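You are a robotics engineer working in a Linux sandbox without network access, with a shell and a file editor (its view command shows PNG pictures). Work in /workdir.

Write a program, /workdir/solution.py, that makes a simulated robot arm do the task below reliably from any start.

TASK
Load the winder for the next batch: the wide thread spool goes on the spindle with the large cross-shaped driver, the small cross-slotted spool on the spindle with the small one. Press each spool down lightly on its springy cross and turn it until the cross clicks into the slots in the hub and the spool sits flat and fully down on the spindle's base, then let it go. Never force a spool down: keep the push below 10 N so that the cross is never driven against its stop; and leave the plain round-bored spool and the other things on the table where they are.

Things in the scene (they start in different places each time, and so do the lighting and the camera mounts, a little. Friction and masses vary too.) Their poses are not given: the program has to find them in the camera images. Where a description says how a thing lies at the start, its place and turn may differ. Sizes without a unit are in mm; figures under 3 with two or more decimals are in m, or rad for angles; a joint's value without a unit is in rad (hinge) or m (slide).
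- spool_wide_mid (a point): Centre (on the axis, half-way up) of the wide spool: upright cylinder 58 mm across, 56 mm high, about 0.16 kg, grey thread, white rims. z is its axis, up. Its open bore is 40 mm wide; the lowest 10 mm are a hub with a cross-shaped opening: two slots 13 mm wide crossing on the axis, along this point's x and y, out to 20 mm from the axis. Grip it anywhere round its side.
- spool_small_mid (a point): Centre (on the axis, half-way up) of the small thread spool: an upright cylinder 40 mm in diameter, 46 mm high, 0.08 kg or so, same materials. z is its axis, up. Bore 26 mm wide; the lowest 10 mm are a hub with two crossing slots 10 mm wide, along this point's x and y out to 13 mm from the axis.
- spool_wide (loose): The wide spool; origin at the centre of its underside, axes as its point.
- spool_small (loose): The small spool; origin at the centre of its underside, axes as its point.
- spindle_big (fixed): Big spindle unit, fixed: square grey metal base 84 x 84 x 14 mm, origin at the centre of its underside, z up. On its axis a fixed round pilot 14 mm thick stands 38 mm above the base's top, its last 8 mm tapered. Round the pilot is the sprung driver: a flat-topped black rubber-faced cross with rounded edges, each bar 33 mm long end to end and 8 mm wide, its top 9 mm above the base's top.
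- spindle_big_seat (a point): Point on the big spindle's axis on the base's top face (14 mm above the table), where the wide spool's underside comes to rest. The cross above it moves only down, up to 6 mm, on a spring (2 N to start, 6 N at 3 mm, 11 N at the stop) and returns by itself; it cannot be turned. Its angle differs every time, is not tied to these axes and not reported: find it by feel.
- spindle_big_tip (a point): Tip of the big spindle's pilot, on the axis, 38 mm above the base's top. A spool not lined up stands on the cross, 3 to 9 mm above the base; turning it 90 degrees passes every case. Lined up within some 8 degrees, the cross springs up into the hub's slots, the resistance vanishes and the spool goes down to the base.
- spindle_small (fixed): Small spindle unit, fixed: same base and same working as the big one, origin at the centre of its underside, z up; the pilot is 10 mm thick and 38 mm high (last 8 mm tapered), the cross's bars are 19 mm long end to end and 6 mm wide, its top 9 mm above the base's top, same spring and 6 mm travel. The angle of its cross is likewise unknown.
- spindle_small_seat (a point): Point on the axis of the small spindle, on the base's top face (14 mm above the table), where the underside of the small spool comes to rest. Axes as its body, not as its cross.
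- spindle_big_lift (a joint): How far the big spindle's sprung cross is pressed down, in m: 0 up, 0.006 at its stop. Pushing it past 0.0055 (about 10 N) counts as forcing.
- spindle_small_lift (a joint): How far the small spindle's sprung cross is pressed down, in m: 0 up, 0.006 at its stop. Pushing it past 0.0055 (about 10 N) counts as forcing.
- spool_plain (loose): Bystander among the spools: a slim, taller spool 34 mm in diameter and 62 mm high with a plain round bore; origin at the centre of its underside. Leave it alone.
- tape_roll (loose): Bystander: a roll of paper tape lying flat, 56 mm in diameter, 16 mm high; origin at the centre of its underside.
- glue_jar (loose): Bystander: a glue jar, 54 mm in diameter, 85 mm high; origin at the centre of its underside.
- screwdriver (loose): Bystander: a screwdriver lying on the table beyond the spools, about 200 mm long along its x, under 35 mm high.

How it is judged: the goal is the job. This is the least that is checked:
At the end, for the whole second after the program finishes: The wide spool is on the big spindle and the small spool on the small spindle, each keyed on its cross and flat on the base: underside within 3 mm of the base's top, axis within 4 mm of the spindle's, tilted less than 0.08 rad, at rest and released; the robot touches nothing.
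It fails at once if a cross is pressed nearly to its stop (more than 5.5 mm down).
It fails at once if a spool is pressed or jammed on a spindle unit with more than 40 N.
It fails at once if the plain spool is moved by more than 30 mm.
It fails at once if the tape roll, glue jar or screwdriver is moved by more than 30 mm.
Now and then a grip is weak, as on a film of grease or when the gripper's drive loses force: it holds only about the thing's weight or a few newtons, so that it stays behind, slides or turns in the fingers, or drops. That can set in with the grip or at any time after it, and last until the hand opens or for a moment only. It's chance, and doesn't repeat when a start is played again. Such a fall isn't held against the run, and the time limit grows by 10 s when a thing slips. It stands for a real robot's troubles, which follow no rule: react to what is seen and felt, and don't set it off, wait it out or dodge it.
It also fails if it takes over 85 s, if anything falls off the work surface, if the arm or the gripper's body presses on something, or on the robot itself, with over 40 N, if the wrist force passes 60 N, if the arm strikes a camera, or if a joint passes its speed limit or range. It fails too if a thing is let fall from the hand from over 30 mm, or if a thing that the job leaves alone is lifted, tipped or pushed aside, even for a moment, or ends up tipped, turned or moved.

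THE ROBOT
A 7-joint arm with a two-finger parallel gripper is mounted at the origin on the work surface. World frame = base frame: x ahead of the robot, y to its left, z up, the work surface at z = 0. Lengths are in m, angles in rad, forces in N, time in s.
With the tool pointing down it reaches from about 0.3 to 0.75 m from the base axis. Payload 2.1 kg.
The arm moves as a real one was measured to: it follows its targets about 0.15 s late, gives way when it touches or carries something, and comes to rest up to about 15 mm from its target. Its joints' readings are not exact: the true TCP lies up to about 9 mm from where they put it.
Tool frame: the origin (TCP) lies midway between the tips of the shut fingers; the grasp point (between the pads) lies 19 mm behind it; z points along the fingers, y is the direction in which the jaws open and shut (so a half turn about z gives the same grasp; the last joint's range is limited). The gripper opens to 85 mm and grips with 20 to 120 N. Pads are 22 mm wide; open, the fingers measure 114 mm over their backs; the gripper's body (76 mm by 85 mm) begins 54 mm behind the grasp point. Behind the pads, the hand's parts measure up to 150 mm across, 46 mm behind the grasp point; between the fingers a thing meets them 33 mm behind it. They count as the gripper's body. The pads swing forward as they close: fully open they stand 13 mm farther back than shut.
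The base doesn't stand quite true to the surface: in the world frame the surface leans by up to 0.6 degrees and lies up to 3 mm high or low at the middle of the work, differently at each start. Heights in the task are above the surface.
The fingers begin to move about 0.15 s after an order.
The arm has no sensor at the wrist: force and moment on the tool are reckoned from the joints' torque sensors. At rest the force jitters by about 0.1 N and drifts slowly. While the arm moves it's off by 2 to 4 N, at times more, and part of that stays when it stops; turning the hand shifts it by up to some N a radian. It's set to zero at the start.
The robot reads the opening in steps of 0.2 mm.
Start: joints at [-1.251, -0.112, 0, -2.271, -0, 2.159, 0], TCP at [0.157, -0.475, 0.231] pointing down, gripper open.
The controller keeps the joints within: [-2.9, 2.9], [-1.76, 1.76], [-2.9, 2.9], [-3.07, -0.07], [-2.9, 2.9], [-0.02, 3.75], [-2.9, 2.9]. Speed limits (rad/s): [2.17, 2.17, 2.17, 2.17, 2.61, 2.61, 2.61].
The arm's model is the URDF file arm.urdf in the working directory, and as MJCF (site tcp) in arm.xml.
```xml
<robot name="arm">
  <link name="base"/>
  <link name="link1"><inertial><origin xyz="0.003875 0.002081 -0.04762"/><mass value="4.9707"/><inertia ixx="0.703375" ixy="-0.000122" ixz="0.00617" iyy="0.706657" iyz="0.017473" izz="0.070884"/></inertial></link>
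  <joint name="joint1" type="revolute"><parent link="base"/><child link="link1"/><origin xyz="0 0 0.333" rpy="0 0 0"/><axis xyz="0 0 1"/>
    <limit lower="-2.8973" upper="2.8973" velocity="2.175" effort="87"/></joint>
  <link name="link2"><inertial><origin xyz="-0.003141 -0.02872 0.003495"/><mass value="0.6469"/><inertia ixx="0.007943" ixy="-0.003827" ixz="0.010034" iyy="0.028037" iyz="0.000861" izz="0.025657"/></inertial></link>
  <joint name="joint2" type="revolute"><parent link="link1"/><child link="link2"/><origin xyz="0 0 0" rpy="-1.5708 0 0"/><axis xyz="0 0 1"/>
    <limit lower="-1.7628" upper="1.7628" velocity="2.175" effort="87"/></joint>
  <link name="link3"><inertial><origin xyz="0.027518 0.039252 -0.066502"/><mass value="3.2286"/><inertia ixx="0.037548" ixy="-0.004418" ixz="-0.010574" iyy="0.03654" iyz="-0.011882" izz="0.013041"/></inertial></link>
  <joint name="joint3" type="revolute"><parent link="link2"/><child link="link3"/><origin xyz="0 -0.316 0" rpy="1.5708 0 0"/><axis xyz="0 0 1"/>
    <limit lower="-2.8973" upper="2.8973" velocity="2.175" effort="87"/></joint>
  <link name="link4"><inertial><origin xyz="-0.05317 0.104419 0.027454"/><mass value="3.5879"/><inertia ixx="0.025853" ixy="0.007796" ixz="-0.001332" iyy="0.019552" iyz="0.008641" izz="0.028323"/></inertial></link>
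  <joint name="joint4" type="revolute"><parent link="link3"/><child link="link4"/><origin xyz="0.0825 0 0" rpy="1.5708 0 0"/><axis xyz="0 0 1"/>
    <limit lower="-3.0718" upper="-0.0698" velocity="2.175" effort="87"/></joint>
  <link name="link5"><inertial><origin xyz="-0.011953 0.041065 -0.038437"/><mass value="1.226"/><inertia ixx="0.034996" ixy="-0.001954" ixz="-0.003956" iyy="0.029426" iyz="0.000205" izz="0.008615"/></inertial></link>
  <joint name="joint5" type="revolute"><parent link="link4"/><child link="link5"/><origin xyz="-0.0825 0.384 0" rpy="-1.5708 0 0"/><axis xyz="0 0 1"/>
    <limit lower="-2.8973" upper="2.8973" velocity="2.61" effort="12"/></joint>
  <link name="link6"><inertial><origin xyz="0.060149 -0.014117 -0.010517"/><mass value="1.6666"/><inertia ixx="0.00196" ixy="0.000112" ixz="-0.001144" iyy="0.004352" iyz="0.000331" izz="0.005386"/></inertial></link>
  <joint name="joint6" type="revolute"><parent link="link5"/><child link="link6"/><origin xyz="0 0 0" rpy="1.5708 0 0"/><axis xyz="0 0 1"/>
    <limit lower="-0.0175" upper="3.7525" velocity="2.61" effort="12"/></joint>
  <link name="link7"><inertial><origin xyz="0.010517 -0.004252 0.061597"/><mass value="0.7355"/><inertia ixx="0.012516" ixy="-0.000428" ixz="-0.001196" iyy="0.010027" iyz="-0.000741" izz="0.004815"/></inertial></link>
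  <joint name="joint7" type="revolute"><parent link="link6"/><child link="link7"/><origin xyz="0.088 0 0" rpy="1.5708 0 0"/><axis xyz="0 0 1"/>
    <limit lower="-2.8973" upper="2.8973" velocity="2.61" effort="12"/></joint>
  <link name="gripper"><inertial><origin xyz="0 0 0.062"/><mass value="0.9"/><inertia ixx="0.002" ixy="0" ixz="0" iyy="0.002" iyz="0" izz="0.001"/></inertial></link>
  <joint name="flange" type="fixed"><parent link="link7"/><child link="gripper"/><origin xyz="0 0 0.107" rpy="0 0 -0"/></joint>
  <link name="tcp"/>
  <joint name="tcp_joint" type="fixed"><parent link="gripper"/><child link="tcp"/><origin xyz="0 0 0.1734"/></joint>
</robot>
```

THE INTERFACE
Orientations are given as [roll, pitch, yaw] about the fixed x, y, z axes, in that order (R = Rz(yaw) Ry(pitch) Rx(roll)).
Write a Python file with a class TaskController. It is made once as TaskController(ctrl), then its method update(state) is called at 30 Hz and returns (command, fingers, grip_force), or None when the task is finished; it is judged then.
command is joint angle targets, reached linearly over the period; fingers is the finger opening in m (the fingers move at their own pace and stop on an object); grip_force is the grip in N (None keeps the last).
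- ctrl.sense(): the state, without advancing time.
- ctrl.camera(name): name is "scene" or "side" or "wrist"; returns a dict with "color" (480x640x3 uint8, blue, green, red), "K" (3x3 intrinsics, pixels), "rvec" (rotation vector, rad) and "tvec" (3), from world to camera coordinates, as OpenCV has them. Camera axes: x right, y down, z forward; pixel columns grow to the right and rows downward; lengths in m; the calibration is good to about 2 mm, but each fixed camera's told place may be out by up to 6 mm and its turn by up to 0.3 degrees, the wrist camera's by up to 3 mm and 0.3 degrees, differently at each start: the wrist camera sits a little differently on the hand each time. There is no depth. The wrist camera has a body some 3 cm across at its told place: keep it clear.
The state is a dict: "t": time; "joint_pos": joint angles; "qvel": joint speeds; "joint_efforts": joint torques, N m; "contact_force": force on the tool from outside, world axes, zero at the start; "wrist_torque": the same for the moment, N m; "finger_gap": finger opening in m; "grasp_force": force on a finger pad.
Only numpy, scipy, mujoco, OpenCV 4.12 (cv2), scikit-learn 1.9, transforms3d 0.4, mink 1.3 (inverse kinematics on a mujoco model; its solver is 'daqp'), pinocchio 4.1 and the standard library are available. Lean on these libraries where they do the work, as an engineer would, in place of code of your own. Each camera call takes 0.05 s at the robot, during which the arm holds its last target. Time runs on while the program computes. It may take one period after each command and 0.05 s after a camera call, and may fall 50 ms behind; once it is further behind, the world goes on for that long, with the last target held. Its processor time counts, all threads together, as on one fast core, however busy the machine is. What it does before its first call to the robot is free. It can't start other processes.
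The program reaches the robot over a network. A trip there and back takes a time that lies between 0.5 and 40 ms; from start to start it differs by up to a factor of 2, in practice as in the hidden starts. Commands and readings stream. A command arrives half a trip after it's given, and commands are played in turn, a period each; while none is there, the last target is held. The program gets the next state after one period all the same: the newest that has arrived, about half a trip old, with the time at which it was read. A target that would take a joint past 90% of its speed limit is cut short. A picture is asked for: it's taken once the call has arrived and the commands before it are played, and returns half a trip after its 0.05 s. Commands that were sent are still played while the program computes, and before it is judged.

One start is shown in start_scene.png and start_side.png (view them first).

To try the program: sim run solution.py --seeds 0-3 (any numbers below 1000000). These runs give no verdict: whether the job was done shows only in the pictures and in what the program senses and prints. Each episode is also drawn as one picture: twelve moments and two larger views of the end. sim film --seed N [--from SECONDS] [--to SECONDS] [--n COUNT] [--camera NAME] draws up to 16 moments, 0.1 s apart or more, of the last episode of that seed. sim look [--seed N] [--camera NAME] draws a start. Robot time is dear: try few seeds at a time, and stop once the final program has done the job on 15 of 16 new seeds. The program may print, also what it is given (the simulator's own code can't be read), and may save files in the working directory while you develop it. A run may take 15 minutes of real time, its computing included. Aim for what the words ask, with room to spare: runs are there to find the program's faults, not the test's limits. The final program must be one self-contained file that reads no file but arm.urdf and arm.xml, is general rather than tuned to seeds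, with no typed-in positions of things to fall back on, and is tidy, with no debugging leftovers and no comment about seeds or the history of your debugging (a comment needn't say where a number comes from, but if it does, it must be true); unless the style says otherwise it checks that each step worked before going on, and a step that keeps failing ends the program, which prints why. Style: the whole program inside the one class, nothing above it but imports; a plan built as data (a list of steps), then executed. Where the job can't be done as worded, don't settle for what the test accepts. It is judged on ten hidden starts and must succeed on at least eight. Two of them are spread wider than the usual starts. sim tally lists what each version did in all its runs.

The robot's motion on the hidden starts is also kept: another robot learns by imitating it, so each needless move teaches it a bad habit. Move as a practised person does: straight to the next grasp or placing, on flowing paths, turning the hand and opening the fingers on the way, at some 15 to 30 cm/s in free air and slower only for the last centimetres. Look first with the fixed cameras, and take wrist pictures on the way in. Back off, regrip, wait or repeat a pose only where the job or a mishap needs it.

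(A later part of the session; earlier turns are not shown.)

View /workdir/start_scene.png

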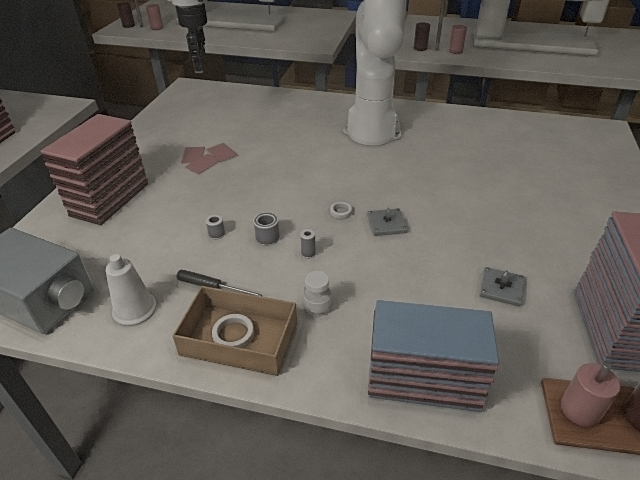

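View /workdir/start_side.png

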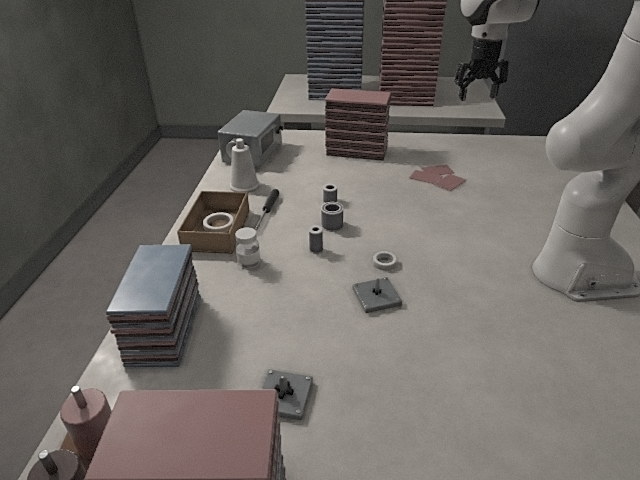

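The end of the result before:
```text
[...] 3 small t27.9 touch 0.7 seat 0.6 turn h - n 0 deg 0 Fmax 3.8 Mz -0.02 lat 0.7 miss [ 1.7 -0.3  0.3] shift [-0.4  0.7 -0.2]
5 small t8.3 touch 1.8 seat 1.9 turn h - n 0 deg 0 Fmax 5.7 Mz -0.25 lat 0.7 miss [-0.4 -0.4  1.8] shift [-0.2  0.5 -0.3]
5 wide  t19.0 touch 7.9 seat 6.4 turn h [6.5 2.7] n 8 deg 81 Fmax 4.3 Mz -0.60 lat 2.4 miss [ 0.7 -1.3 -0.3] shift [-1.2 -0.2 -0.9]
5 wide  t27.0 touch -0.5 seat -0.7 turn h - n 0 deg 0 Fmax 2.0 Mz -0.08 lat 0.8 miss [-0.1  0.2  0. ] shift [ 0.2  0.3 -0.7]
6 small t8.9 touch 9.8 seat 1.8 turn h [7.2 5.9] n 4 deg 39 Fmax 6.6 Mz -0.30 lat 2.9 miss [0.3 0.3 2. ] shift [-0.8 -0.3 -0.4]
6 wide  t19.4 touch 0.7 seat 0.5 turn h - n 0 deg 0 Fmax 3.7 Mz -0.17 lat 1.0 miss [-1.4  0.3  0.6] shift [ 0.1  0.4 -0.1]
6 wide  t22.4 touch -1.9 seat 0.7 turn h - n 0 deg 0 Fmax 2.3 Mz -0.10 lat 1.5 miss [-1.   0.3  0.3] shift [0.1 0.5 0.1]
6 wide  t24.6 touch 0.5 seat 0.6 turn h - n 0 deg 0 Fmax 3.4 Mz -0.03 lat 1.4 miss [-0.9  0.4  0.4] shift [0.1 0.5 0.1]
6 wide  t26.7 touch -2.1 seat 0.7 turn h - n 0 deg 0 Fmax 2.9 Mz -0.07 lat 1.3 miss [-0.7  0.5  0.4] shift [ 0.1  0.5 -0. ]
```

```bash
cd /workdir; python dev/show.py 4; cp pics/a.png pics/a4.png; cp pics/b.png pics/b4.png; python dev/show.py 6 17 23;cp pics/b.png pics/b6.png; python dev/show.py 5 10 26
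```

View /workdir/pics/a4.png

View /workdir/pics/b4.png

View /workdir/pics/b6.png

View /workdir/pics/a.png

```text
0.18 pick wide | 3.64 carry wide | 3.88 put_down wide | 4.47 pick wide | 5.17 carry wide | 5.54 put_down wide | 6.37 find_again wide | 7.69 pick wide | 8.55 find_again wide | 9.43 pick wide | 12.47  None | 
2.14 sight_spool    [ 465.3 -313.7    4.4] [-19.   4.  -0.] 0.96 [ 21.6 -39.3 119. ]
2.67 sight_spool    [ 465.5 -313.3    4.7] [-18.   4.   0.] 0.98 [-0.2 -1.3 83. ]
4.47 sight_spool    [ 466.9 -311.7    6.5] [-95.  34.  -0.] 0.85 [-5.9 -1.4 46.5]
5.54 sight_spool    [ 461.3 -303.5   30.5] [  1. -20.   0.] 0.17 [-10.8  -1.9   4.8]
6.37 sight_spool    [ 460.2 -316.3    4.3] [ -9. -11.   0.] 0.17 [-4.   8.1 24.7]
6.37 sight_spool    [ 460.2 -316.3    4.3] [ -9. -11.   0.] 0.17 [-4.   8.1 24.7]
7.57 sight_spool    [ 464.  -311.6    6.4] [11.  9.  0.] 0.18 [ -1.    1.7 174.8]
7.57 sight_spool    [ 465.  -312.8    3.5] [5. 8. 0.] 0.16 [  0.6   2.  177.7]
8.09 sight_spool    [ 473.9 -297.8   17.4] [ 6.  7. -0.] 0.14 [  3.1  -5.4 147.3]
8.48 sight_spool    [ 451.3 -247.1   -0.8] [-1. -4. -0.] 0.08 [-37.4   6.5 114.9]
8.55 sight_spool    [ 495.5 -272.4   -0.5] [-3. -2. -0.] 0.09 [ 12.7  -2.6 114.6]
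8.55 sight_spool    [ 447.5 -244.4   14.8] [-7. -6.  0.] 0.13 [-42.1   6.9  99.4]
9.31 sight_spool    [ 476.1 -258.1    6.9] [-1.  8.  0.] 0.12 [ -8.7   1.1 175.8]
9.31 sight_spool    [ 467.5 -313.1   -0.7] [-1.  1. -0.] 0.17 [ 19.9  48.9 183.4]
17.02 carry wide | 17.58 thread wide | 19.35 key wide | 20.57 release wide | 21.07 put_down wide | 21.44 pick wide | 22.38 carry wide | 22.41 key wide | 22.77 release wide | 
17.18 sight_spool    [574.3 161.9  78.9] [-6. -3. -0.] 0.81 [-1.8  0.1 20.5]
17.22 sight_spindle  [603.5 223.2  16.1] [-0. -2. 11.] 0.69 [  0.3 -67.8  83.5]
17.55 sight_spool    [597.4 218.9  78.4] [-7. -0.  0.] 0.85 [-1.8  0.1 20.6]
17.58 sight_spindle  [604.3 222.6  17.4] [-0.  0.  5.] 0.77 [ 3.1 -6.2 81.5]
18.48 sight_spool    [603.3 221.9  48.7] [-6. -1. -0.] 0.86 [-1.7  0.  20.6]
18.52 sight_spindle  [603.6 223.2  17.5] [ 0. -0.  0.] 0.66 [-2.  -1.3 51.8]
20.57 sight_spool    [602.7 223.6  18. ] [-6. -0. -0.] 0.85 [-1.7 -0.  20.7]
21.07 sight_spool    [602.2 223.9  18.1] [-8. -8. -0.] 0.89 [-2.9  0.4 22.4]
21.07 sight_spindle  [603.6 223.6  17.5] [-0. -0. -1.] 0.56 [-1.5  0.2 23. ]
21.44 sight_spool    [603.  223.6  17.8] [ -6. -11.   0.] 0.98 [-2.6  0.9 51.5]
22.38 sight_spool    [602.3 224.3  17.9] [ -7. -10.   0.] 0.86 [-2.   0.  17.2]
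22.41 sight_spindle  [603.6 223.7  17.3] [ 0.  0. -1.] 0.50 [-0.6  0.1 17.8]
22.77 sight_spool    [602.9 224.5  17.8] [-5. -9. -0.] 0.83 [-2.1 -0.  17.6]
10.00 pick wide | 12.79 carry wide | 13.03 put_down wide | 13.58 pick wide | 14.28 carry wide | 17.22 thread wide | 18.98 key wide | 24.82 put_down wide | 25.12 pick wide | 
11.22 sight_spool    [ 540.  -122.7   -0.4] [-7. -4. -0.] 0.97 [  0.7  51.3 110.5]
11.86 sight_spool    [ 538.7 -122.6   -0.9] [-12.  -3.  -0.] 0.98 [-2.5 -0.2 79. ]
13.58 sight_spool    [ 539.4 -122.5    0.6] [-77. -28.  -0.] 0.98 [-4.4 -0.5 48.1]
14.65 sight_spool    [ 537.1 -123.3   10.8] [-6. -9. -0.] 0.87 [-2.8  0.2 19.7]
16.82 sight_spool    [370.8 328.   78.9] [ -7. -10.  -0.] 0.81 [-2.8  0.4 19.5]
16.85 sight_spindle  [356.2 398.4  18.8] [-0. -1. 55.] 0.86 [-13.2 -70.7  79.6]
17.18 sight_spool    [355.7 388.1  78.8] [ -8. -11.   0.] 0.85 [-2.7  0.4 19.5]
17.22 sight_spindle  [357.6 399.3  18.3] [ 0. -0.  0.] 0.95 [ -0.  -10.9  80.1]
18.15 sight_spool    [356.9 399.5  48.8] [ -7. -10.  -0.] 0.87 [-2.7  0.3 19.5]
18.18 sight_spindle  [357.  399.2  18.9] [0. 0. 2.] 0.98 [-2.5  0.5 49.4]
25.12 sight_spool    [356.6 397.7  17.7] [  5. -18.  -0.] 0.94 [-5.3 -0.2 27. ]
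```

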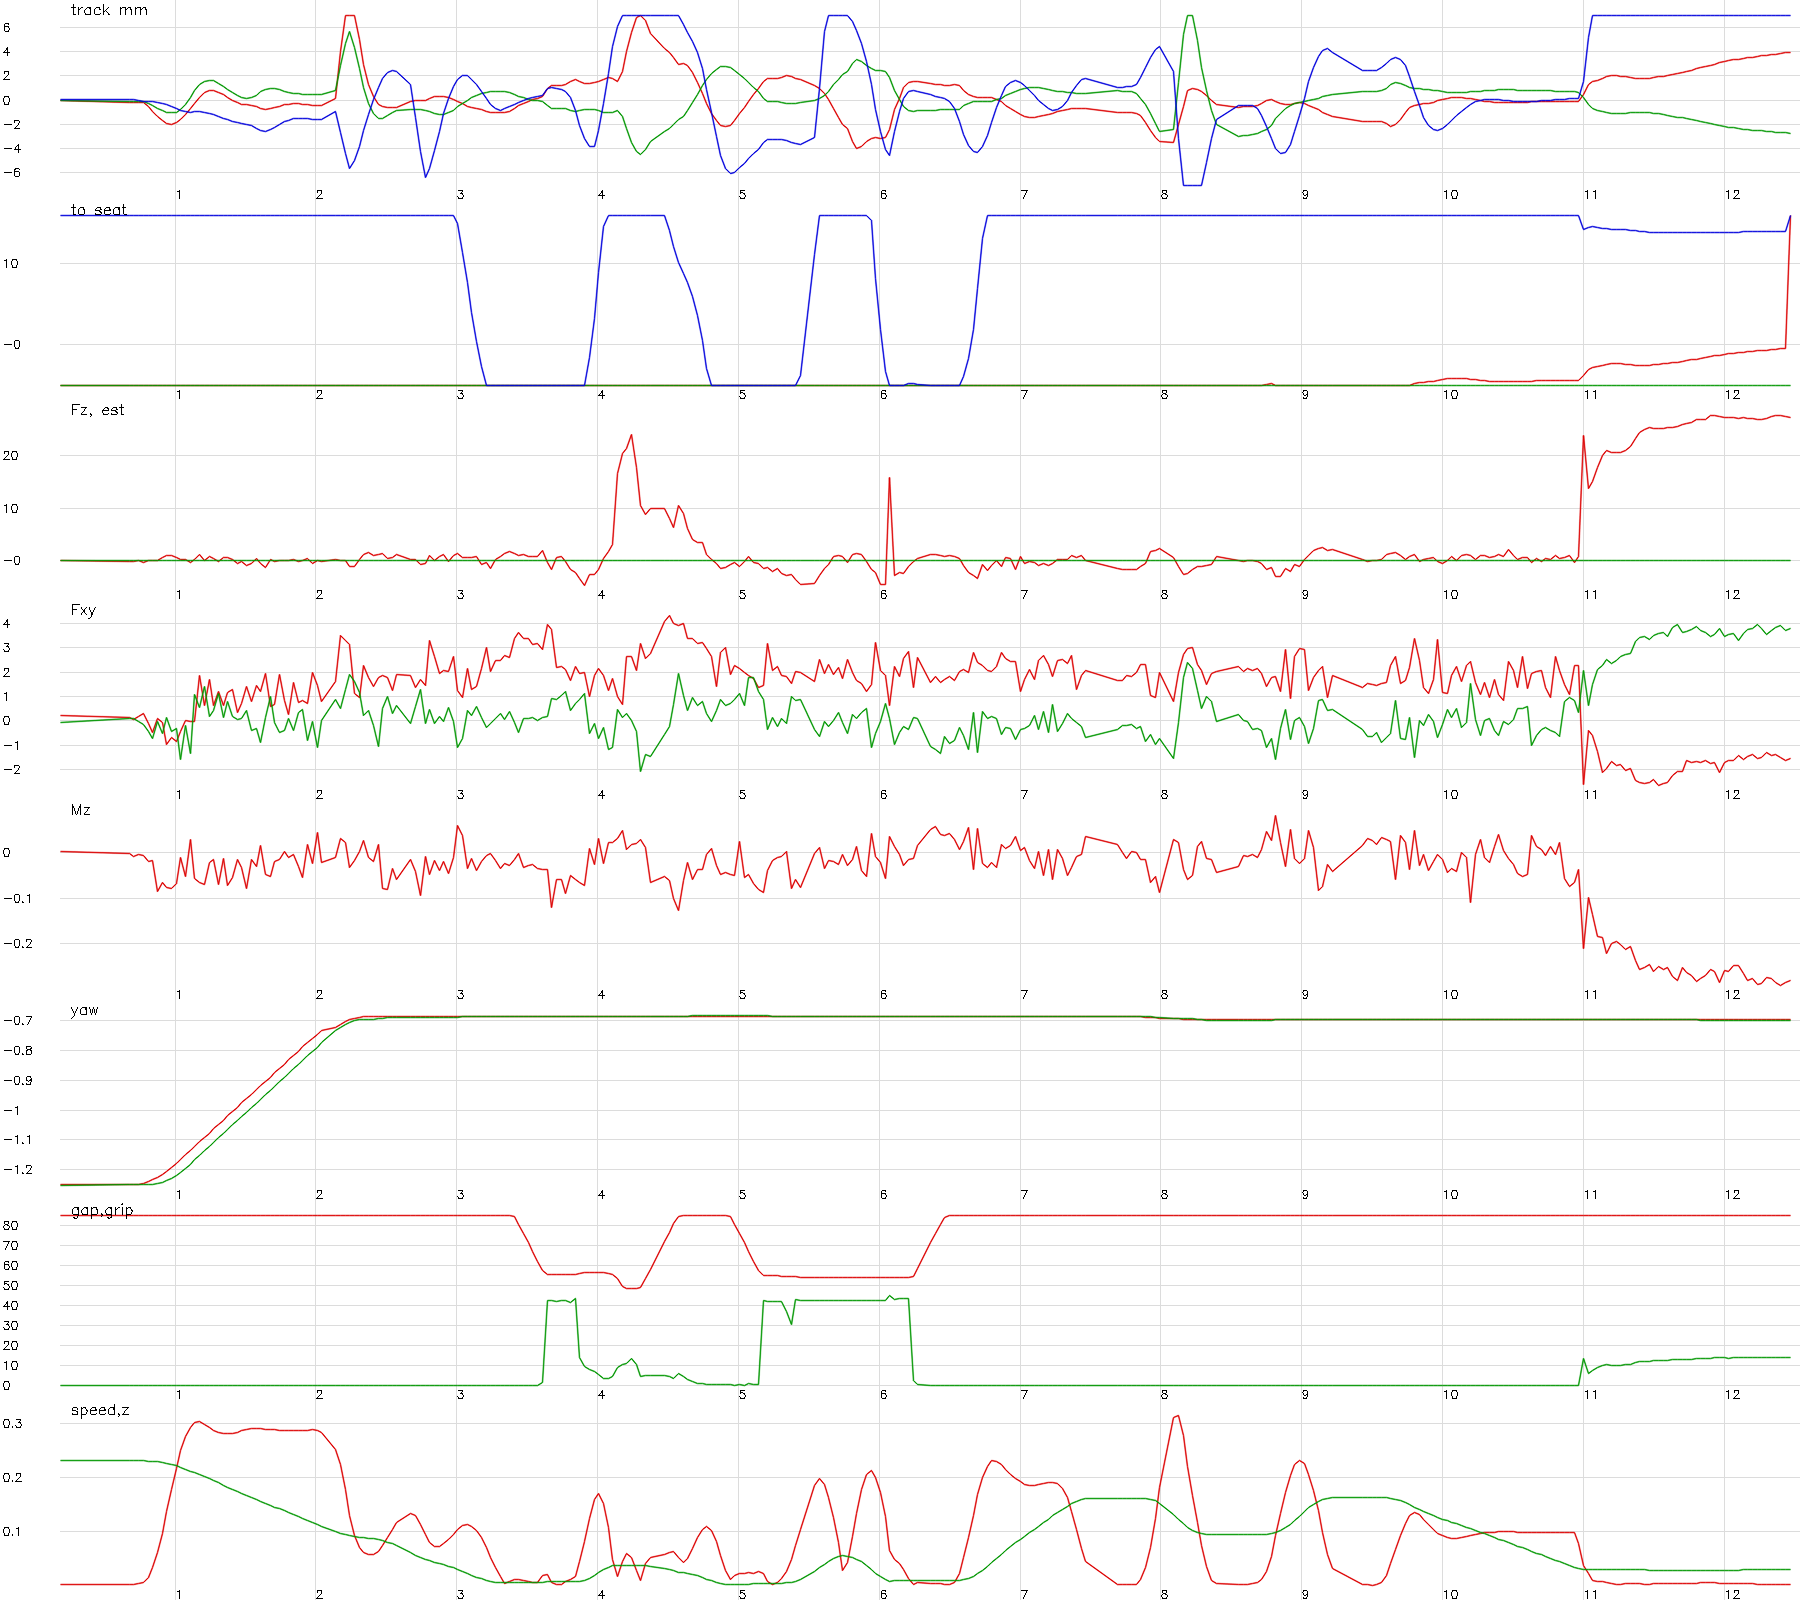

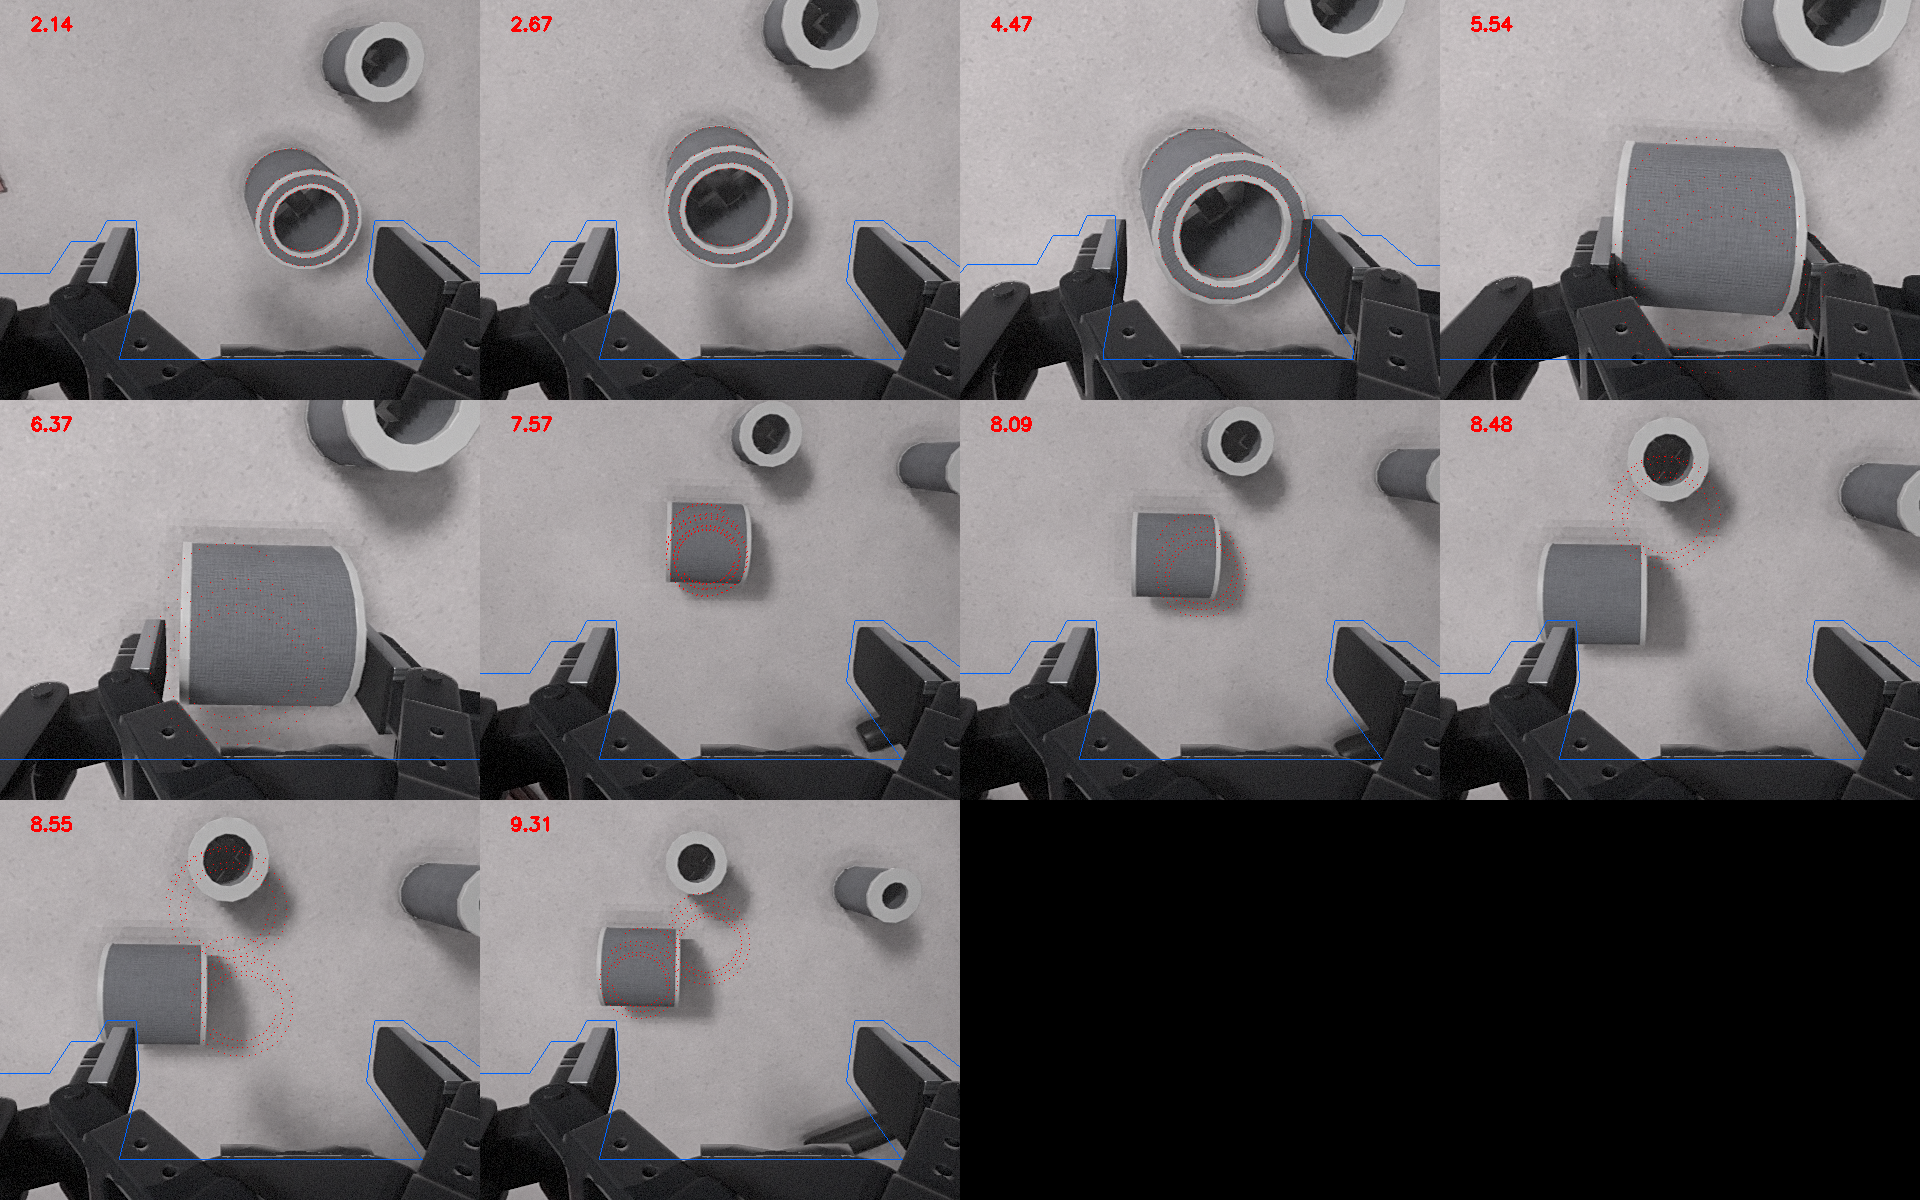

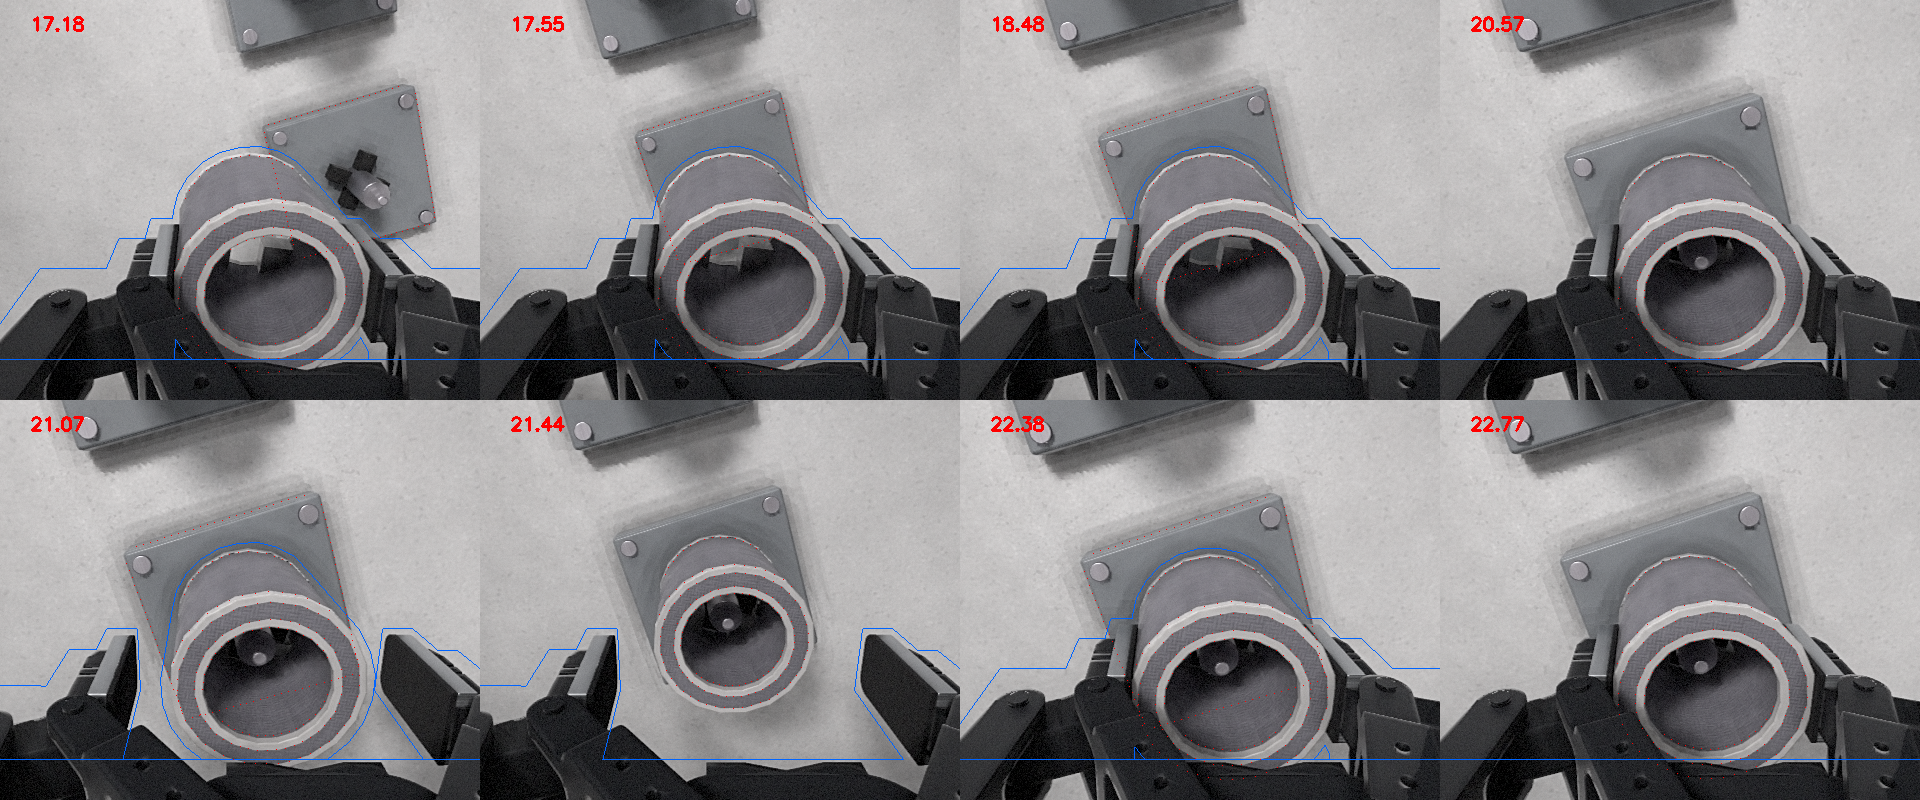

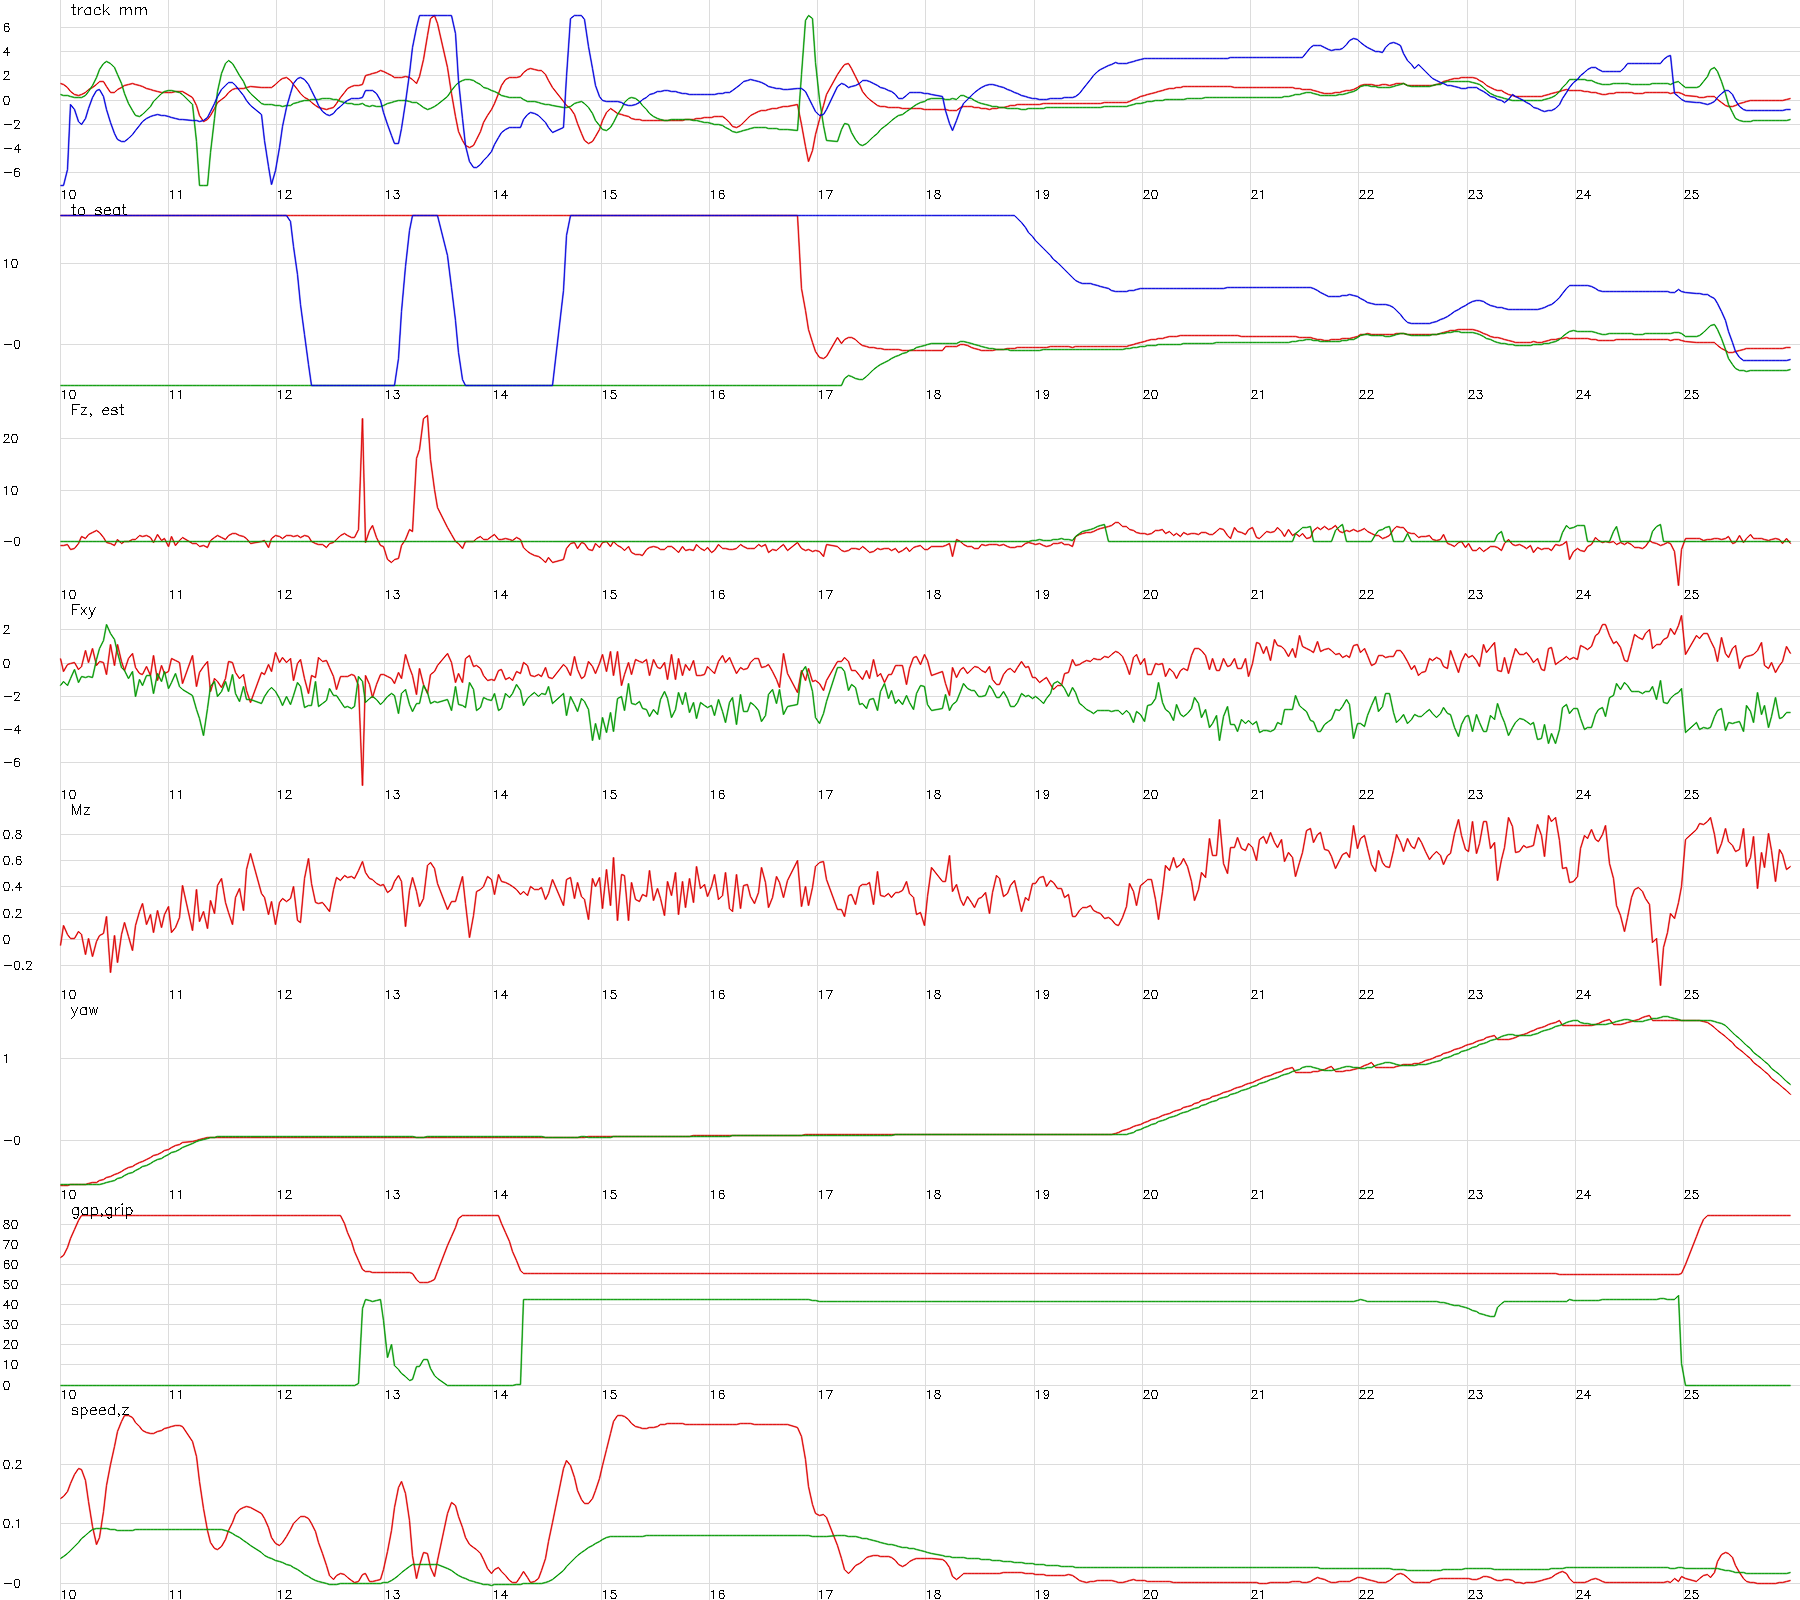

